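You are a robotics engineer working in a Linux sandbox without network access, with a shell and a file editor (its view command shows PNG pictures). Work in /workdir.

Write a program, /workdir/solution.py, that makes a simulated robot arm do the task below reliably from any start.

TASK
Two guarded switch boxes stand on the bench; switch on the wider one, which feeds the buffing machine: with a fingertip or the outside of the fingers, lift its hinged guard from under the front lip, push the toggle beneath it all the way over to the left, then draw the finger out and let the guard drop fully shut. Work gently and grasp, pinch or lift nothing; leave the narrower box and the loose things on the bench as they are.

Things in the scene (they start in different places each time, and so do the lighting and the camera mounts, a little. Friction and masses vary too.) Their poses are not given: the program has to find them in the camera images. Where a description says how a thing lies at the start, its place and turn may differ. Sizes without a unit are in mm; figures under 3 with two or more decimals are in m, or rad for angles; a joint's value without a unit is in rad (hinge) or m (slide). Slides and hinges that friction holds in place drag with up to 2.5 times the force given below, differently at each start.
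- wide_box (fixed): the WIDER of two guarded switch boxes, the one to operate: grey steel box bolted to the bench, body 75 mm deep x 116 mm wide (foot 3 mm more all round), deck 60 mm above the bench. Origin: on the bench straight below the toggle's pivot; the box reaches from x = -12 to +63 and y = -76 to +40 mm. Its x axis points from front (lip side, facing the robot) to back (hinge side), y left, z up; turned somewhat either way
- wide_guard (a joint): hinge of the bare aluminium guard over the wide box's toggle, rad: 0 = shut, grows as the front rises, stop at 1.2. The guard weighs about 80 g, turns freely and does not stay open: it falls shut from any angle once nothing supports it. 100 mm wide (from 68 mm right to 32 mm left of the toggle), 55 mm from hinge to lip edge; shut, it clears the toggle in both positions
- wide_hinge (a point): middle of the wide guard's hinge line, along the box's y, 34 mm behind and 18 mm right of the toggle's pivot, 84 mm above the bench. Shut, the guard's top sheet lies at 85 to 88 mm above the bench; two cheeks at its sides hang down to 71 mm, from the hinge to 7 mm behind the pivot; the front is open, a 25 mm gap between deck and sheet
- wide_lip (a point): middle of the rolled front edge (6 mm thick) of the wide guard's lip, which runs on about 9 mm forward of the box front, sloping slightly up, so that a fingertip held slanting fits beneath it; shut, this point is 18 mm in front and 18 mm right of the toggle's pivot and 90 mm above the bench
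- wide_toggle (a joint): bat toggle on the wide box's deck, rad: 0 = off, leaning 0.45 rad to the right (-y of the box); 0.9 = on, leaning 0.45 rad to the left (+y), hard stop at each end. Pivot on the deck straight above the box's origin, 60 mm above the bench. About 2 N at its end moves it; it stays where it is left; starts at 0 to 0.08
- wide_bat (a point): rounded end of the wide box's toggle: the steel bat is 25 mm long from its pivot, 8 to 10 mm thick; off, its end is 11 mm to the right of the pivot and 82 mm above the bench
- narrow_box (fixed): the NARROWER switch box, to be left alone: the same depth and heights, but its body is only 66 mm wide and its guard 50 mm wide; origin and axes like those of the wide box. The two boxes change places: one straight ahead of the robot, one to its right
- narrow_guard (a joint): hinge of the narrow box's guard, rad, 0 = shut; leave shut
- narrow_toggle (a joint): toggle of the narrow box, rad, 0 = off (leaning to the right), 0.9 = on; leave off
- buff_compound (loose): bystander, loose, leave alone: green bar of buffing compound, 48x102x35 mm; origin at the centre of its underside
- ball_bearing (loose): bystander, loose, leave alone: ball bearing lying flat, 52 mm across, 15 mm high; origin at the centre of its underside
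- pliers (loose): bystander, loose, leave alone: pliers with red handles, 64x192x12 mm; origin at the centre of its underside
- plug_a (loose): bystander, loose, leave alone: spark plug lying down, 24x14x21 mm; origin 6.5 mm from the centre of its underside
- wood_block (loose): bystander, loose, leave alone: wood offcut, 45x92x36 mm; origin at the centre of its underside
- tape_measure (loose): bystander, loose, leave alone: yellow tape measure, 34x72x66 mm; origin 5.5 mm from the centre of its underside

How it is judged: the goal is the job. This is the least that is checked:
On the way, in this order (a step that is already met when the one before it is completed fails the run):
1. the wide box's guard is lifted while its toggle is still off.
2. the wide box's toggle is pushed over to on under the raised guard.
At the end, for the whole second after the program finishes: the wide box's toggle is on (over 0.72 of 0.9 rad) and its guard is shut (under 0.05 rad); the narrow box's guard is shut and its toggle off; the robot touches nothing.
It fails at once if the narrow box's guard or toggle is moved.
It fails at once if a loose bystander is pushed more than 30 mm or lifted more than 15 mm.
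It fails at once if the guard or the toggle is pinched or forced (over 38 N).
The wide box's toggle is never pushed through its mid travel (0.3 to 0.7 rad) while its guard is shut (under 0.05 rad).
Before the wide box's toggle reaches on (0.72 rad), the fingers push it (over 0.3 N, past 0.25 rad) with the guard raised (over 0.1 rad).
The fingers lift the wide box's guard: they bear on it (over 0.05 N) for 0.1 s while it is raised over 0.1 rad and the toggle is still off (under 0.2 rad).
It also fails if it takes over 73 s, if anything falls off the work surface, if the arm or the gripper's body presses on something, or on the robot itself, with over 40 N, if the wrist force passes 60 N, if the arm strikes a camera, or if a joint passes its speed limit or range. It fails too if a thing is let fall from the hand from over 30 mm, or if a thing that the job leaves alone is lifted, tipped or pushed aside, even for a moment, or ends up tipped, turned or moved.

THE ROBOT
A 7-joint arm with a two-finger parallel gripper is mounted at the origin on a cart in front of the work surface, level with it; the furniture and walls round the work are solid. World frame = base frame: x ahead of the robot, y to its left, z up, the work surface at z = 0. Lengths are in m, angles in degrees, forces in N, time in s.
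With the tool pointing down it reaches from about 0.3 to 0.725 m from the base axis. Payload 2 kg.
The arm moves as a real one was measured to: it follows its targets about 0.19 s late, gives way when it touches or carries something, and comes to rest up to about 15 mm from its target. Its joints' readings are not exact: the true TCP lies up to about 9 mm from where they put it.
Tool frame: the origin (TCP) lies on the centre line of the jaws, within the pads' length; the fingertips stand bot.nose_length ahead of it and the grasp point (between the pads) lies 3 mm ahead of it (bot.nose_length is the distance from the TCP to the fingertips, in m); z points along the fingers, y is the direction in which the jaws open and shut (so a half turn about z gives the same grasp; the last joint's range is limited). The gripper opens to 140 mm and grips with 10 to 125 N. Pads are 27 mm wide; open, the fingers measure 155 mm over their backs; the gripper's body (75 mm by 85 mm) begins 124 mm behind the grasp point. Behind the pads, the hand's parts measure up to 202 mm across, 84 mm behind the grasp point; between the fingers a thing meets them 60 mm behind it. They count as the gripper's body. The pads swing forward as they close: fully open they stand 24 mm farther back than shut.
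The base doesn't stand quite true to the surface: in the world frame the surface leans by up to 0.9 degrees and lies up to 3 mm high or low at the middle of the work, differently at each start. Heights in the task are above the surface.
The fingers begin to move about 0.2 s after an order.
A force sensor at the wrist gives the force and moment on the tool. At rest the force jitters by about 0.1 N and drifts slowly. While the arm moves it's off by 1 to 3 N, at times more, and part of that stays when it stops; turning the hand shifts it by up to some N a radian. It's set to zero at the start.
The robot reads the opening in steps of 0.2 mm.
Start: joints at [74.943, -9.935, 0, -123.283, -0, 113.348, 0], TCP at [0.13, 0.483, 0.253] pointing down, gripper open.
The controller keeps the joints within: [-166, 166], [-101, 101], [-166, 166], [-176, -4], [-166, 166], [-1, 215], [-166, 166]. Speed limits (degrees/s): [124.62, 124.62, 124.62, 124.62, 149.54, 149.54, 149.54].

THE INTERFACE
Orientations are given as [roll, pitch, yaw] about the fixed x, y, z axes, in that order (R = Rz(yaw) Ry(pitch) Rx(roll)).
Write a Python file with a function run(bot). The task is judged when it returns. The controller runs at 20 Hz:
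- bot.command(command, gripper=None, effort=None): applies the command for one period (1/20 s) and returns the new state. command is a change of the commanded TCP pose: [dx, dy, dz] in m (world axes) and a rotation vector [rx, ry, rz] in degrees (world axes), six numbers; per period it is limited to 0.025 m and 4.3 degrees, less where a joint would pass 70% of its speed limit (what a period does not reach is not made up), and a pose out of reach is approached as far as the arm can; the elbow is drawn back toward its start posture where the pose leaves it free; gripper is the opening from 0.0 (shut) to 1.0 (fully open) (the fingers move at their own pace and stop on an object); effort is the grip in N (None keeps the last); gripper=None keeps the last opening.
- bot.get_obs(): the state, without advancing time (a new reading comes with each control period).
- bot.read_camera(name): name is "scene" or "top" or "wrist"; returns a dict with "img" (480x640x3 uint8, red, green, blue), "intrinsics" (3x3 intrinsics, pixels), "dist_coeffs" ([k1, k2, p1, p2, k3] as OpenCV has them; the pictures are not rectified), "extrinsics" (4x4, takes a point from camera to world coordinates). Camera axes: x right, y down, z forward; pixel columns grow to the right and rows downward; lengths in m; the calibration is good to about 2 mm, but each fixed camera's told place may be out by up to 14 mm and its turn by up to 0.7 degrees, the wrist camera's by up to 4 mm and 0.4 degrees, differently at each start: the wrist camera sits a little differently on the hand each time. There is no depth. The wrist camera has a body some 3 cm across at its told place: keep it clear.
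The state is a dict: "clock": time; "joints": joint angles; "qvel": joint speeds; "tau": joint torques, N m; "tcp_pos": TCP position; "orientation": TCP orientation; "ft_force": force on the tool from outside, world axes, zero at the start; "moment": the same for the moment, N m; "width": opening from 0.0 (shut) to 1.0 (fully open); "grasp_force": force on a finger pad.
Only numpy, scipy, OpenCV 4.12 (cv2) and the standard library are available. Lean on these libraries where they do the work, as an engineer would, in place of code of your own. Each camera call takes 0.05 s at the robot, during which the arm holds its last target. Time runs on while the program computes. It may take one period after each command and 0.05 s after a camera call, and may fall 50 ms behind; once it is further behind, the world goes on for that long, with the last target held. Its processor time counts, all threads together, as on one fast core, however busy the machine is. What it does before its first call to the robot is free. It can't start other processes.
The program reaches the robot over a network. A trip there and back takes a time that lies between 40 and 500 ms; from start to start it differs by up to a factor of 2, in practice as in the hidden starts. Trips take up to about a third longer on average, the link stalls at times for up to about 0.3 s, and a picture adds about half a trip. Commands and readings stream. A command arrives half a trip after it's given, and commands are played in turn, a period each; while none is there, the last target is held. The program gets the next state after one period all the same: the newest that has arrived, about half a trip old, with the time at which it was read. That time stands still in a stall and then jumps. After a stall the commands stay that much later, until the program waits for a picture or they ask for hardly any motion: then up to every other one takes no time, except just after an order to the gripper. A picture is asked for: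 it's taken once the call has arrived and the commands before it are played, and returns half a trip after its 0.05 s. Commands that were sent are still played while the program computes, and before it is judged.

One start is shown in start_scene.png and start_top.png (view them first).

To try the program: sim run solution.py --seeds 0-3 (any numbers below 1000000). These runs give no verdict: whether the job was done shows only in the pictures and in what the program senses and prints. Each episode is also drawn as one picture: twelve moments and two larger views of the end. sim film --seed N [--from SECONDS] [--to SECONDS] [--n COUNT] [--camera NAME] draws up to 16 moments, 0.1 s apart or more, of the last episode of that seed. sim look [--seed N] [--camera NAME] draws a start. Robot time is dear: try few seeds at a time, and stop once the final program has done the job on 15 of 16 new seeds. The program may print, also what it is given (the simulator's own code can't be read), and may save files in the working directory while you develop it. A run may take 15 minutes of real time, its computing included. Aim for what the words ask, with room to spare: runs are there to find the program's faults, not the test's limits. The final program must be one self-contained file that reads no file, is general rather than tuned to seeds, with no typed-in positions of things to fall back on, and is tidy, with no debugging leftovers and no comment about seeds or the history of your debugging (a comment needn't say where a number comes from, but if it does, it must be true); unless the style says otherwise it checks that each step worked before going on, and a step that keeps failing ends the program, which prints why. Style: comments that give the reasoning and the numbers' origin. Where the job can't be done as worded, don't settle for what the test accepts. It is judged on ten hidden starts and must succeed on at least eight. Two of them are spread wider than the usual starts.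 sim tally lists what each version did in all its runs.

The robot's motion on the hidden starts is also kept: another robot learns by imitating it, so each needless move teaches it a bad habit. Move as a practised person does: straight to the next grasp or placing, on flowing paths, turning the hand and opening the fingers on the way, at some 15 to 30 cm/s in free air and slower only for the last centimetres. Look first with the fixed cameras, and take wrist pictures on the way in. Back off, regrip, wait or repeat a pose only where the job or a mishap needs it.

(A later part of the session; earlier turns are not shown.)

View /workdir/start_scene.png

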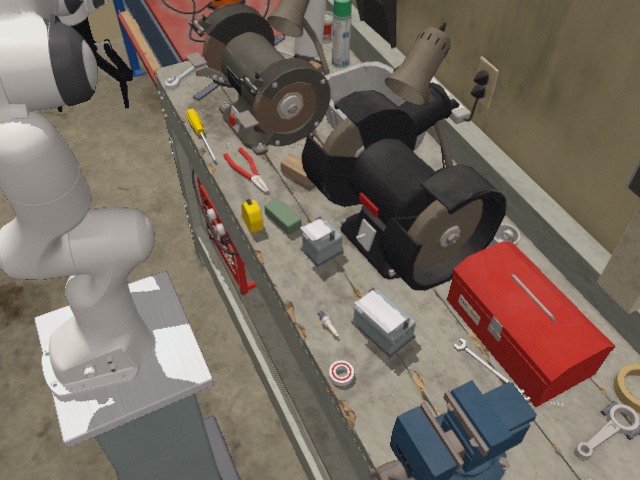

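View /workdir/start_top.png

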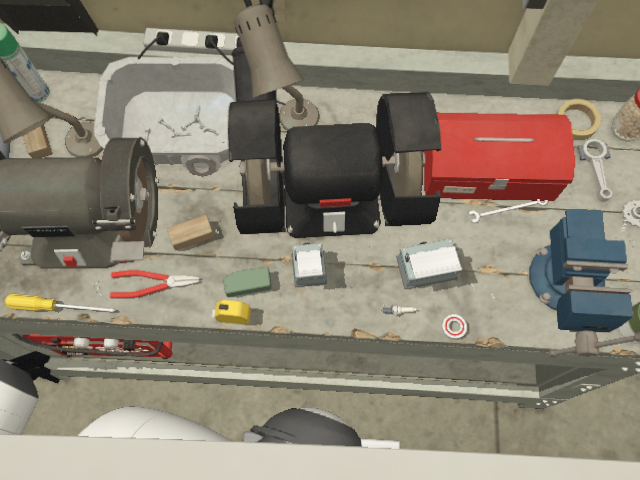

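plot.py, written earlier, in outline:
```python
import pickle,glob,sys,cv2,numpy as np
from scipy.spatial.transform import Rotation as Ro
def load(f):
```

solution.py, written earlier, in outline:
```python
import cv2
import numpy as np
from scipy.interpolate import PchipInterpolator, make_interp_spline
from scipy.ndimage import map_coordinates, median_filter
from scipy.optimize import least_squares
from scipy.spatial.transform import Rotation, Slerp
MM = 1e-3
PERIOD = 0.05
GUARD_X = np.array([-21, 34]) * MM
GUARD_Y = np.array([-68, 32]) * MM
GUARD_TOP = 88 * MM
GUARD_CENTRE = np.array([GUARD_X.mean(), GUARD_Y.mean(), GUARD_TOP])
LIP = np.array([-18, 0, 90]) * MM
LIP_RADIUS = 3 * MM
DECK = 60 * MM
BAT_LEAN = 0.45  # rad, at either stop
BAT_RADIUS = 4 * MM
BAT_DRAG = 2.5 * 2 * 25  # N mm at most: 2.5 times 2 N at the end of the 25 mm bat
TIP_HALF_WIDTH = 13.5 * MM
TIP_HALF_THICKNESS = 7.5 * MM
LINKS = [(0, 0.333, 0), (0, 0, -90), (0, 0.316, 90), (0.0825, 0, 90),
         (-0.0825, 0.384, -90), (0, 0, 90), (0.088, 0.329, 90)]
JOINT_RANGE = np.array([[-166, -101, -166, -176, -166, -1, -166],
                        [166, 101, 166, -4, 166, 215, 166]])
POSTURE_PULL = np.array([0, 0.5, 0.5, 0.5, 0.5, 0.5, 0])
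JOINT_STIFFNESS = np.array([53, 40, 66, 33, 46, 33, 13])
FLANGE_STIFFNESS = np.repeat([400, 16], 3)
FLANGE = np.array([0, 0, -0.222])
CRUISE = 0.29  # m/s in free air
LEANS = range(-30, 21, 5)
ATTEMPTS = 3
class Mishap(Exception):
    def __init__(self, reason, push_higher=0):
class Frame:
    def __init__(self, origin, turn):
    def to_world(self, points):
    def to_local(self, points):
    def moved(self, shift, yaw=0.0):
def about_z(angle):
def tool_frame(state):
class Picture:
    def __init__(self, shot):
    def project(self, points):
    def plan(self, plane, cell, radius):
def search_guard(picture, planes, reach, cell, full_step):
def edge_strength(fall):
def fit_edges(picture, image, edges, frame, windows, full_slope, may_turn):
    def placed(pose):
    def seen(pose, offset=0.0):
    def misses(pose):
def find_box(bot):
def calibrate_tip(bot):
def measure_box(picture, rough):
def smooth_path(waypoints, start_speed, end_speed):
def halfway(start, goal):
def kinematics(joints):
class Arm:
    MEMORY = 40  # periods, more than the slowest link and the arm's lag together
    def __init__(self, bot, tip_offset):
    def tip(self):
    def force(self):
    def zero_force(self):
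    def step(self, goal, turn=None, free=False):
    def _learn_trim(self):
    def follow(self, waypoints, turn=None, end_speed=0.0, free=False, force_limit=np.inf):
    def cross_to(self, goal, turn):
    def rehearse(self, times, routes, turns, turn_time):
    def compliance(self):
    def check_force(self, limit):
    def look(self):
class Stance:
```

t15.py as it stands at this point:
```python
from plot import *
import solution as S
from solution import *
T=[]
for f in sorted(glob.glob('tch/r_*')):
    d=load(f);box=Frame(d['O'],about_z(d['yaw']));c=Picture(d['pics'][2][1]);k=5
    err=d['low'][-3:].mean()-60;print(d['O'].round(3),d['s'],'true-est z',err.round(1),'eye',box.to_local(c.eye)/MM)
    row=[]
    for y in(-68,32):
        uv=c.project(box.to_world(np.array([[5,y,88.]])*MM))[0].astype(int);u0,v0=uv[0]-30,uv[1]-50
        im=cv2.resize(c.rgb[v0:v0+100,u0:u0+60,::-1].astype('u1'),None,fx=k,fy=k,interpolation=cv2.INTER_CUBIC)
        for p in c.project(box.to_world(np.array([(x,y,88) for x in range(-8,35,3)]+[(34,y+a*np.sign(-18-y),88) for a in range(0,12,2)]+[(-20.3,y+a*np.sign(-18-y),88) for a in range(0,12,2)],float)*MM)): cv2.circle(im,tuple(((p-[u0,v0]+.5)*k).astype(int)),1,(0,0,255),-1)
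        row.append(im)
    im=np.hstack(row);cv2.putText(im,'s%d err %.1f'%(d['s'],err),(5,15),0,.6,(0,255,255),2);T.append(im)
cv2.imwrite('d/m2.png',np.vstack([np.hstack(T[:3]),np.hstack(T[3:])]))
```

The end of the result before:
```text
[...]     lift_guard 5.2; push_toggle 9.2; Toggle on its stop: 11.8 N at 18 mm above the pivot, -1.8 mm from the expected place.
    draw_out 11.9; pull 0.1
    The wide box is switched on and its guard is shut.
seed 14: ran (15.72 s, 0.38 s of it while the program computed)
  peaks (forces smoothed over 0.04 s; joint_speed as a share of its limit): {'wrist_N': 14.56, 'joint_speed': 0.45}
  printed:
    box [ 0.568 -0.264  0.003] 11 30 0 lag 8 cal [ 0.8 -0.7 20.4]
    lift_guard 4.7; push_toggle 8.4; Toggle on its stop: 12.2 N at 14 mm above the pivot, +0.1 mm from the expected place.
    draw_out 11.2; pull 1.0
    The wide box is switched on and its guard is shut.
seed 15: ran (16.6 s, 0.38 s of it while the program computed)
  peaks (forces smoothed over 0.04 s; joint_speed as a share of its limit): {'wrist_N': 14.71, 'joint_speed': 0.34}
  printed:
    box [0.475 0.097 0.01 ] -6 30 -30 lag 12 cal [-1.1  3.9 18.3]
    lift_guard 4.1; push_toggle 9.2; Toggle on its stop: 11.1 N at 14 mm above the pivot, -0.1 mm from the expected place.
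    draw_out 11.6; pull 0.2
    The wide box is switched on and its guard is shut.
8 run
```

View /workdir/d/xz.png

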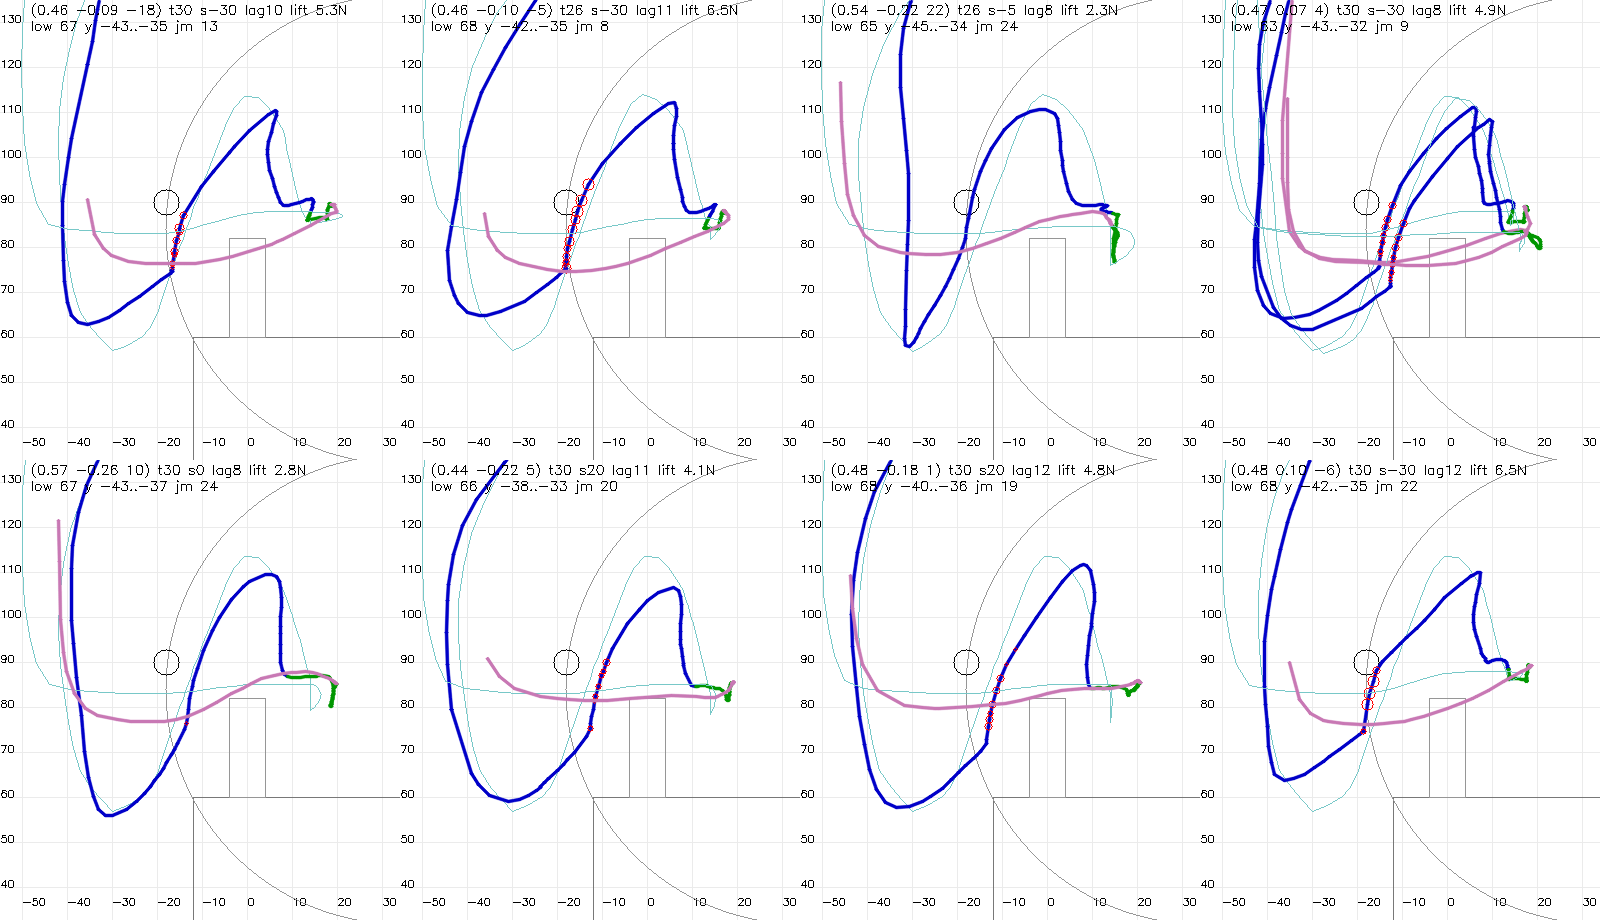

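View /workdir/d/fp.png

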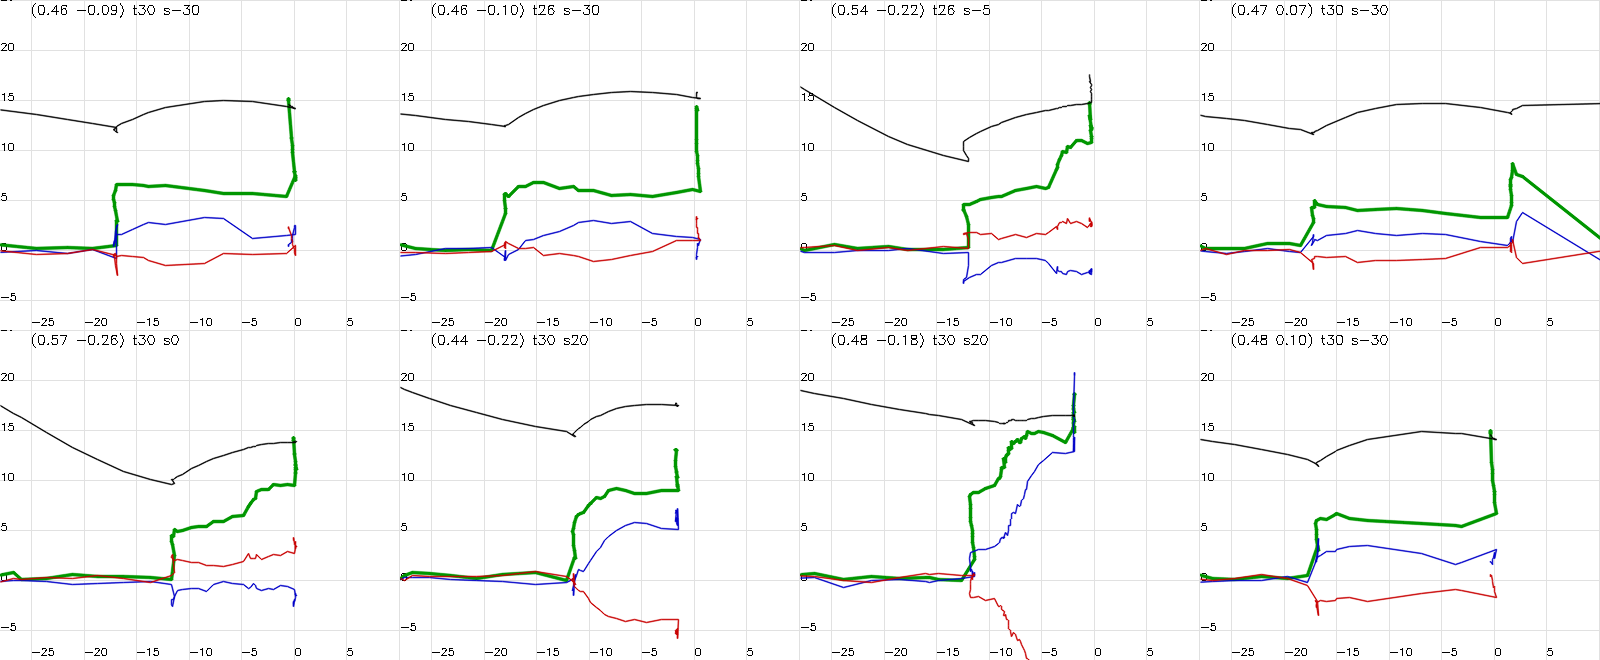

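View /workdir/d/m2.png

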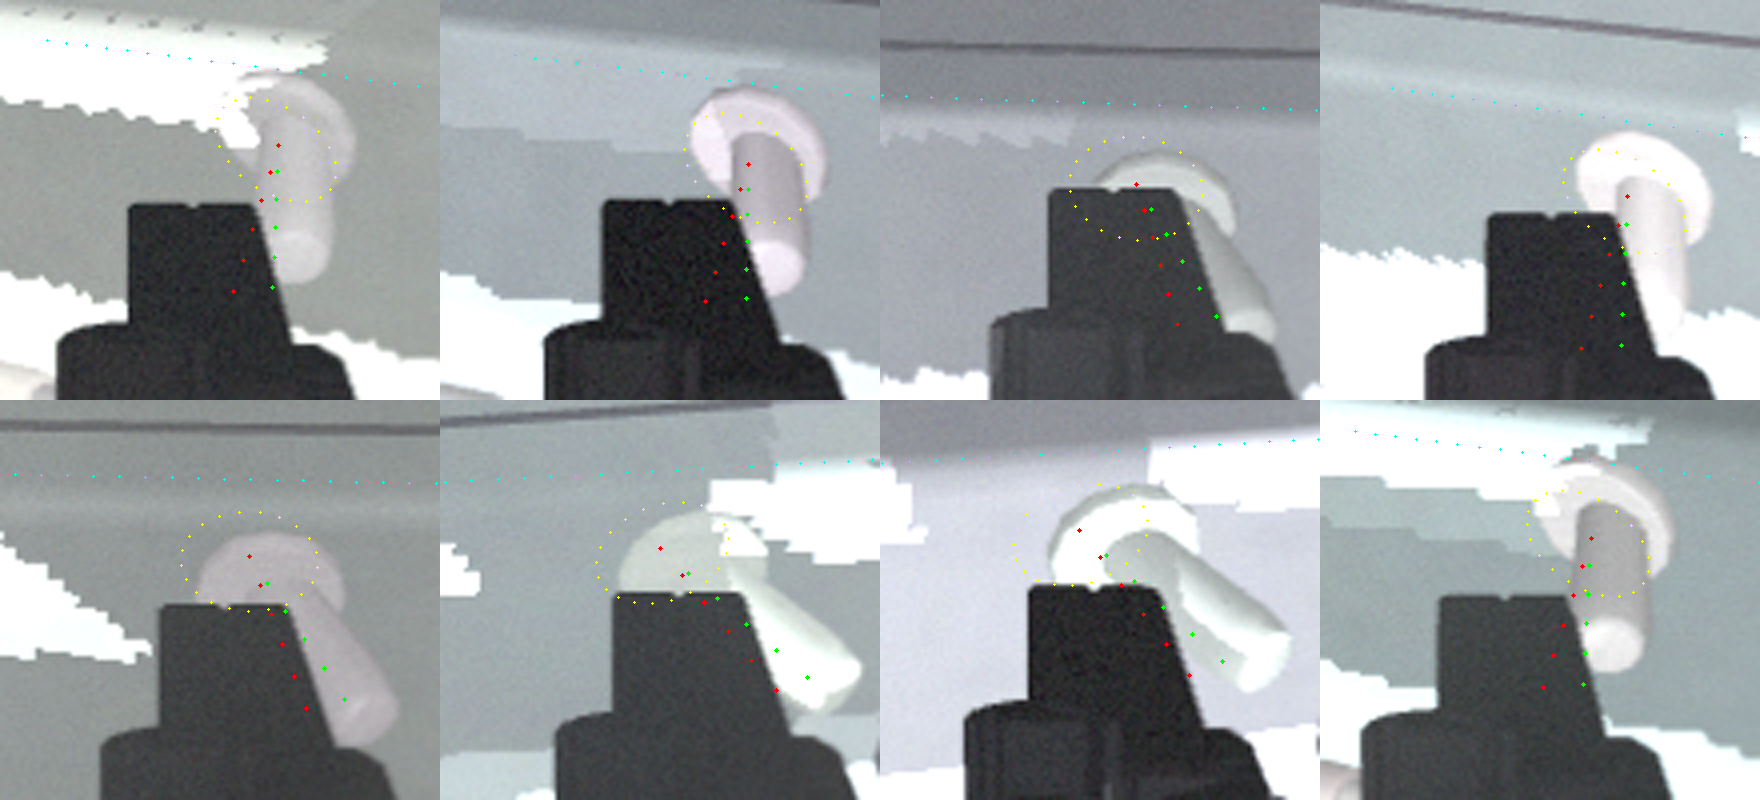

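```bash
cd /workdir; cp d/r_* keep/; cat > t16.py <<'E'
from plot import *
from solution import *
np.set_printoptions(precision=2,suppress=True,linewidth=200)
def fit(picture,edges,frame,prior,windows=(5,3,2)):
    samples=24;image=picture.whiteness
    starts, ends, outward = (np.array(column, float) for column in zip(*edges))
    points = np.linspace(starts, ends, samples, axis=1).reshape(-1, 3)
    along = np.repeat((ends - starts) / samples, samples, axis=0);outward = np.repeat(outward * MM, samples, axis=0)
    smooth = cv2.GaussianBlur(image, (0, 0), 0.8);piv=np.array([0,-.018,.088])
    def placed(p):
        R=frame.turn*Rotation.from_rotvec(p[3:],degrees=True);return Frame(frame.to_world(piv+p[:3]*MM)-R.apply(piv),R)
    def seen(pose, offset=0.0): return picture.project(placed(pose).to_world(points + offset))
    def misses(pose): return np.sum((seen(pose) - found) * normals, axis=1)
    pose=np.zeros(6)
    for window in windows:
        pixels = seen(pose)
        normals = (seen(pose, along) - pixels)[:, ::-1] * [1, -1]
        normals *= np.sign(np.sum(normals * (seen(pose, outward) - pixels), axis=1, keepdims=True));normals /= np.linalg.norm(normals, axis=1, keepdims=True)
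        steps = np.linspace(-window, window, 61);probes = pixels[:, None] + steps[:, None] * normals[:, None]
        strength = edge_strength(-np.gradient(map_coordinates(smooth, probes.T[::-1]).T, steps, axis=1) / 10)
        found = probes[np.arange(len(probes)), strength.argmax(axis=1)];weight = np.minimum(strength.max(axis=1), 1)
        pose = least_squares(lambda p: np.r_[weight * misses(p), prior * p], pose,loss="soft_l1", f_scale=0.3).x
    return pose,misses(pose).reshape(-1,samples)
def E(eye,rear):
    sight=(LIP-eye)*[1,0,1];x,_,z=LIP+LIP_RADIUS*np.cross([0,1,0],sight/np.linalg.norm(sight));right,left=GUARD_Y
    e=[((x,right+3*MM,z),(x,left-3*MM,z),(-1,0,0)),((-8*MM,right,GUARD_TOP),(26*MM,right,GUARD_TOP),(0,-1,0)),((-8*MM,left,GUARD_TOP),(26*MM,left,GUARD_TOP),(0,1,0))]
    if rear: e+=[((34*MM,right+3*MM,GUARD_TOP),(34*MM,left-3*MM,GUARD_TOP),(1,0,0))]
    return e
for f in sorted(glob.glob('tch/r_*'))+sorted(glob.glob('d/r_*')):
    d=load(f);box=Frame(d['O'],about_z(d['yaw']));print((d['O']*1000).round(),d['s'],'TRUE dz %.1f'%(d['low'][-3:].mean()-60) if 'tch' in f else '')
    for k in range(2,len(d['pics'])):
        c=Picture(d['pics'][k][1]);eye=box.to_local(c.eye)
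        if eye[2]<.27: continue
        a,ma=fit(c,E(eye,0),box,np.array([.02]*3+[30,30,.02]));b,mb=fit(c,E(eye,0),box,np.array([.02]*3+[.05,30,.02]));g,mg=fit(c,E(eye,1),box,np.array([.02]*3+[.05,.05,.02]))
        print('   ',k,'4dof',a[:3],'| roll',b[:4],'| 6dof',g,np.median(np.abs(mg),1))
E
python3 t16.py
```

```text
[ 463. -102.   13.] -30 TRUE dz 0.4
    2 4dof [-0.01  0.01  0.01] | roll [ 1.51 -1.14 -2.03 -0.85] | 6dof [ 3.32 -3.02 -5.19 -2.31  1.85 -1.6 ] [0.13 0.06 0.07 0.69]
[470.  66.  13.] -30 TRUE dz -0.8
    2 4dof [ 0.02 -0.01 -0.02] | roll [ 3.73 -2.84 -5.14 -2.19] | 6dof [ 2.47 -1.8  -3.3  -1.37 -0.16 -0.62] [0.53 0.05 0.13 1.01]
[473. -13.   7.] -30 TRUE dz 1.6
    2 4dof [-0.01  0.    0.  ] | roll [ 2.19 -1.79 -3.08 -1.17] | 6dof [ 2.23 -1.82 -3.12 -1.19 -0.03 -0.68] [0.2  0.05 0.24 0.87]
[450.  81.   8.] -25 TRUE dz -2.9
    2 4dof [0.   0.   0.01] | roll [ 0.76 -0.25 -1.02 -0.65] | 6dof [ 0.92 -0.35 -1.42 -0.94  0.49 -0.57] [0.19 0.12 0.06 1.13]
[ 463. -201.   -6.] 10 TRUE dz 4.0
    2 4dof [ 0.  0. -0.] | roll [ 0.08  0.01 -0.13  0.13] | 6dof [-0.61 -0.09  1.06 -0.98 -0.05 -0.1 ] [0.29 0.13 0.13 0.56]
[ 452. -303.   -9.] 5 TRUE dz 2.7
    2 4dof [-0. -0.  0.] | roll [-0.68  0.07  0.95 -1.04] | 6dof [-0.72  0.05  0.54 -0.47  1.26 -0.28] [0.07 0.21 0.18 0.88]
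[462. -86.  11.] -30 
    2 4dof [ 0.01  0.   -0.01] | roll [ 1.44 -1.04 -1.74 -0.68] | 6dof [ 3.41 -2.84 -4.64 -1.9   1.33 -1.33] [0.47 0.05 0.13 0.69]
    4 4dof [-0.88  0.46 -0.48] | roll [ 0.1  -0.09 -1.45 -0.41] | 6dof [ 2.09 -1.73 -4.25 -1.75  1.87 -1.43] [0.5  0.07 0.14 0.63]
[ 463. -102.   13.] -30 
    2 4dof [ 0.01 -0.01 -0.01] | roll [ 1.51 -1.16 -2.05 -0.84] | 6dof [ 3.34 -3.04 -5.23 -2.3   1.78 -1.56] [0.09 0.07 0.07 1.07]
    4 4dof [-0.83 -0.14 -0.51] | roll [ 0.79 -1.12 -2.55 -0.91] | 6dof [ 2.09 -2.34 -4.94 -2.15  2.1  -1.57] [0.14 0.06 0.06 0.65]
[ 542. -215.   -0.] -5 
    2 4dof [-0.  0. -0.] | roll [-0.08  0.2   0.1  -0.75] | 6dof [-1.45  0.23  0.62 -0.88  3.83 -0.35] [0.26 0.2  0.19 0.5 ]
    4 4dof [0.32 2.66 1.06] | roll [ 0.33  2.79  1.03 -0.47] | 6dof [-1.21  2.8   1.59 -0.48  3.53 -0.03] [0.07 0.14 0.14 1.14]
[465.  67.   8.] -30 
    2 4dof [-0.    0.    0.01] | roll [ 1.48 -0.95 -1.76 -0.73] | 6dof [ 2.67 -1.87 -3.39 -1.42  0.57 -0.9 ] [0.2  0.18 0.31 0.73]
    4 4dof [ 2.33  0.33 -0.57] | roll [ 4.92 -1.13 -3.19 -1.12] | 6dof [ 6.99 -3.01 -6.42 -2.68  2.98 -2.27] [0.17 0.19 0.26 1.7 ]
    6 4dof [ 2.75  0.06 -1.38] | roll [ 5.3  -1.32 -4.06 -1.2 ] | 6dof [ 6.97 -2.84 -6.78 -2.56  2.7  -1.96] [0.36 0.22 0.28 0.88]
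[ 568. -264.    3.] 0 
    2 4dof [ 0.01  0.   -0.01] | roll [-0.27  0.55  0.28 -2.02] | 6dof [ 0.61  0.47 -0.09 -1.81 -2.21 -1.03] [0.13 0.11 0.13 1.38]
    4 4dof [ 0.75  1.42 -1.15] | roll [ 0.13  1.82 -0.43 -1.64] | 6dof [-0.27  1.81 -0.33 -1.59  0.9  -0.91] [0.12 0.13 0.11 0.93]
[ 439. -216.   -2.] 20 
    2 4dof [ 0.01  0.   -0.01] | roll [ 0.57  0.19 -0.82  0.54] | 6dof [-0.17 -0.04  0.08 -0.03  0.35  0.21] [0.39 0.06 0.07 1.23]
    4 4dof [ 0.14  2.02 -0.5 ] | roll [-0.38  1.82  0.07 -0.3 ] | 6dof [-0.43  2.01 -0.41  0.06  1.51  0.65] [0.25 0.1  0.07 1.18]
[ 485. -175.    0.] 20 
    2 4dof [ 0.01 -0.    0.  ] | roll [-0.3  -0.08  0.38 -0.26] | 6dof [-2.06 -0.42  1.88 -1.2   0.95  0.11] [0.19 0.06 0.17 0.24]
    4 4dof [-1.    1.86 -0.74] | roll [-2.98  1.11  1.41 -1.15] | 6dof [-3.09  1.16  1.3  -1.06  0.56  0.36] [0.1  0.1  0.07 0.89]
[475.  97.  10.] -30 
    2 4dof [ 0. -0.  0.] | roll [ 1.83 -1.34 -2.27 -0.91] | 6dof [ 2.49 -1.95 -3.27 -1.32  0.48 -0.84] [0.08 0.07 0.07 0.72]
    4 4dof [-0.21  1.58  0.73] | roll [ 1.36  0.69 -0.87 -0.69] | 6dof [ 3.39 -1.09 -3.85 -2.15  2.37 -1.59] [0.3  0.19 0.13 1.89]
```

```bash
cd /workdir; sim film --seed 11 --from 9.3 --to 10.8 --n 16 --camera wrist; python3 - <<'E'
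from plot import *
for f in sorted(glob.glob('d/r_*')):
    d=load(f)
    if len(d['pics'])>5:
        i=np.argmax(d['tag']=='draw')
        for k in range(i-14,i+8): print('%.2f'%d['clock'][k],d['tip'][k],d['f'][k]-d['f'][i-45],'%.4f'%d['L'][k][1]['width'],d['L'][k][1]['grasp_force'])
E
```

```text
picture: /workdir/pics/part_0_11.png
9.72 [ 6.  -2.4 81.6] [-0.  -3.4  0.4] -0.0000 1.4456387340032961
9.78 [ 6.  -1.8 81.5] [ 0.3 -4.5  0.8] -0.0000 1.9209931105433498
9.82 [ 6.1 -1.7 81.4] [-0.4 -4.9  1.3] -0.0000 2.3614454910057248
9.88 [ 6.1 -1.6 81.5] [-0.5 -5.6  1.3] -0.0000 2.4692197617696365
9.93 [ 6.1 -1.6 81.5] [-0.4 -6.1  1.1] -0.0000 2.455441092752153
9.97 [ 6.1 -1.5 81.5] [ 0.2 -6.6  0.7] -0.0000 2.4891525282146176
10.01 [ 6.1 -1.4 81.5] [ 0.3 -6.5  0.7] -0.0000 2.578633513476234
10.06 [ 6.1 -1.3 81.6] [ 0.4 -7.1  0.7] -0.0000 2.6822998162242584
10.12 [ 6.1 -1.1 81.7] [ 0.4 -7.4  0.8] -0.0000 2.819825421370723
10.18 [ 6.  -0.9 81.7] [ 0.5 -8.1  0.9] -0.0000 2.9661303080501966
10.22 [ 5.9 -0.6 81.8] [ 0.8 -8.8  0.7] -0.0000 3.0980969261872815
10.25 [ 5.9 -0.4 81.9] [-1.1 -7.7  2.8] -0.0000 2.956464972123438
10.28 [ 5.8  0.2 82.1] [-1.6 -7.5  3.7] -0.0000 2.9130747348972363
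10.37 [ 5.9  6.9 82.3] [-0.3 -1.  -1.3] -0.0000 0.12410657727741636
10.86 [ 5.4 17.7 82.3] [-0.7 -7.5  1.6] -0.0000 3.70152207557112
10.91 [ 5.4 17.7 82.3] [-0.7 -7.3  1.9] -0.0000 3.7164075882174075
10.95 [ 5.4 17.7 82.3] [-0.8 -7.5  1.9] -0.0000 3.675343547947705
11.00 [ 5.4 17.7 82.3] [-0.7 -7.4  2.1] -0.0000 3.6616089125163853
11.07 [ 5.4 17.7 82.3] [-0.7 -7.2  2. ] -0.0000 3.6536135408096015
11.10 [ 5.4 17.7 82.3] [-0.8 -7.3  2. ] -0.0000 3.643937304150313
11.15 [ 5.4 17.7 82.3] [-0.8 -7.3  1.9] -0.0000 3.6333579453639686
11.20 [ 5.4 17.7 82.3] [-0.7 -7.2  1.7] -0.0000 3.6073192907497287
```

View /workdir/pics/part_0_11.png

```bash
cd /workdir; python3 - <<'E'
from plot import *
for f in sorted(glob.glob('d/r_*')):
    d=load(f)
    if len(d['pics'])>5: a=[p[1]['img'][190:330,270:420,::-1] for p in (d['pics'][3],d['pics'][5])]
for f in sorted(glob.glob('keep/r_*')):
    d=load(f)
    if len(d['pics'])>7: a+=[p[1]['img'][190:330,270:420,::-1] for p in (d['pics'][3],)]
cv2.imwrite('d/m.png',cv2.resize(np.clip(np.hstack(a)*1.4,0,255).astype('u1'),None,fx=4,fy=4,interpolation=cv2.INTER_CUBIC))
E
```

View /workdir/d/m.png

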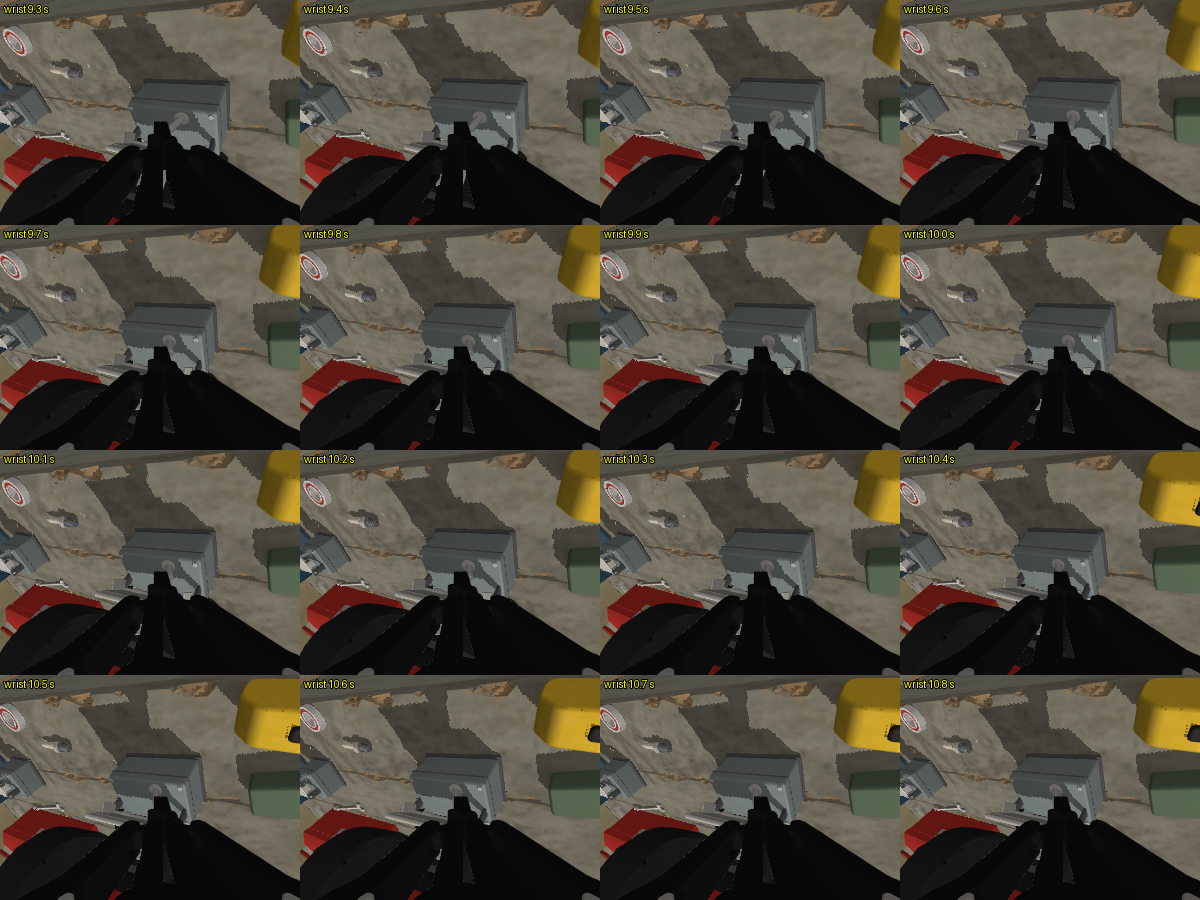

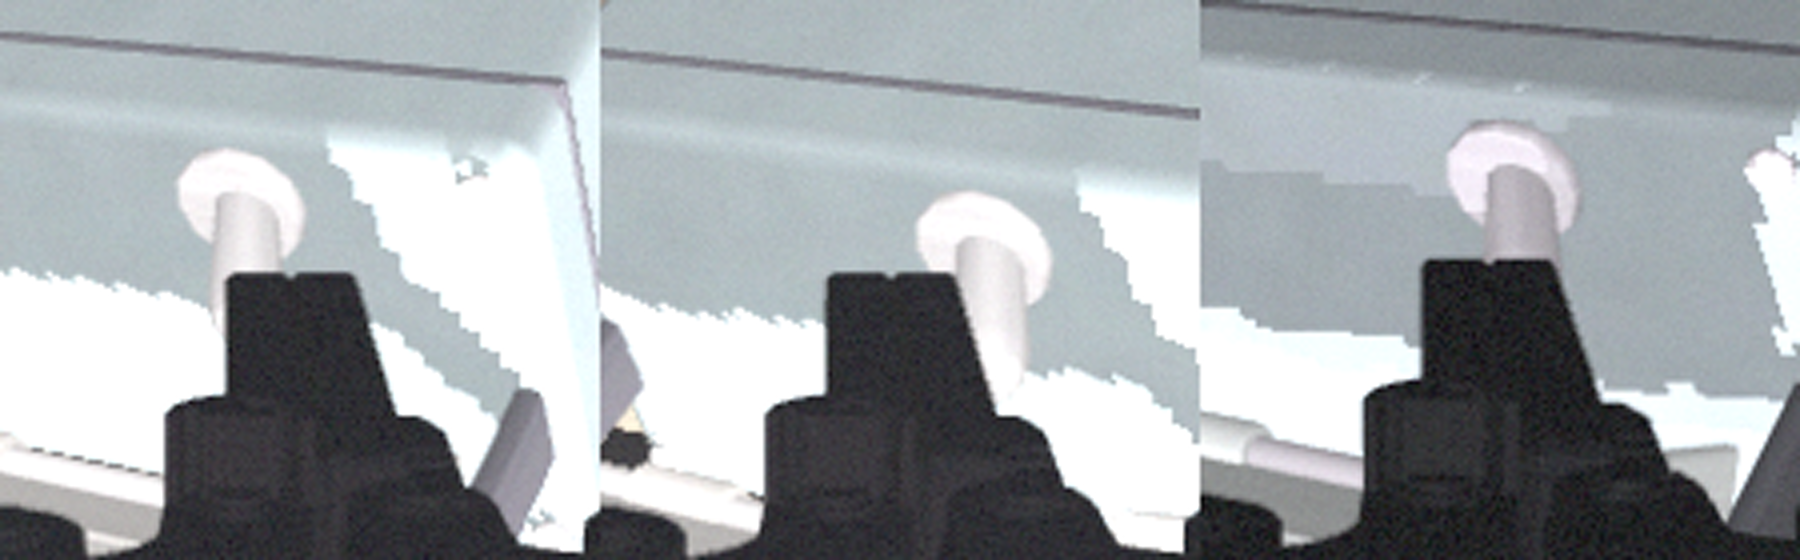

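```bash
cd /workdir; mv d/r_* old; (cat solution.py devtail.py; sed -n '/^PEEK=False/,$p' touch.py) > touch2.py; sim run touch2.py --seeds 11,12,9 | grep -v drawn;  mv d/r_* tch; sed -i "s/glob('tch\/r_\*'))/glob('tch\/r_*'))[6:]/; s/np.vstack(\[np.hstack(T\[:3\]),np.hstack(T\[3:\])\])/np.hstack(T)/" t15.py; python3 t15.py
```

View /workdir/d/m2.png

```text
seed 11: ran (12.03 s, 0.39 s of it while the program computed)
  peaks (forces smoothed over 0.04 s; joint_speed as a share of its limit): {'wrist_N': 12.47, 'joint_speed': 0.29}
  printed:
    box [0.465 0.067 0.008] 5 30 -30 lag 8 cal [ 2.2 -1.4 22.1]
    lift_guard 3.5; push_toggle 8.1; TOUCH [ -1.7 -34.7  51.9] [-4.8  1.1  5.2]
seed 12: ran (11.51 s, 0.28 s of it while the program computed)
  peaks (forces smoothed over 0.04 s; joint_speed as a share of its limit): {'wrist_N': 23.66, 'joint_speed': 0.41}
  printed:
    box [ 0.485 -0.175  0.   ] 1 30 20 lag 12 cal [-1.9  0.7 18.3]
    lift_guard 4.9; push_toggle 8.7; TOUCH [ -5.1 -43.   63. ] [-2.6  0.2  5.3]
seed 9: ran (12.6 s, 0.35 s of it while the program computed)
  peaks (forces smoothed over 0.04 s; joint_speed as a share of its limit): {'wrist_N': 9.77, 'joint_speed': 0.37}
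  printed:
    box [ 0.542 -0.215 -0.   ] 23 26 -5 lag 8 cal [-1.1 -1.6 19.8]
    lift_guard 4.6; push_toggle 9.4; TOUCH [ -9.1 -26.8  63.9] [-2.8  1.1  3.8]
3 run
[ 0.5 -0.2  0. ] 20 true-est z 3.4 eye [-187.4  -99.3  309.3]
[0.5 0.1 0. ] -30 true-est z -7.5 eye [-197.4  122.2  299.2]
[ 0.5 -0.2 -0. ] -5 true-est z 4.1 eye [-176.9  -24.3  321.4]
```

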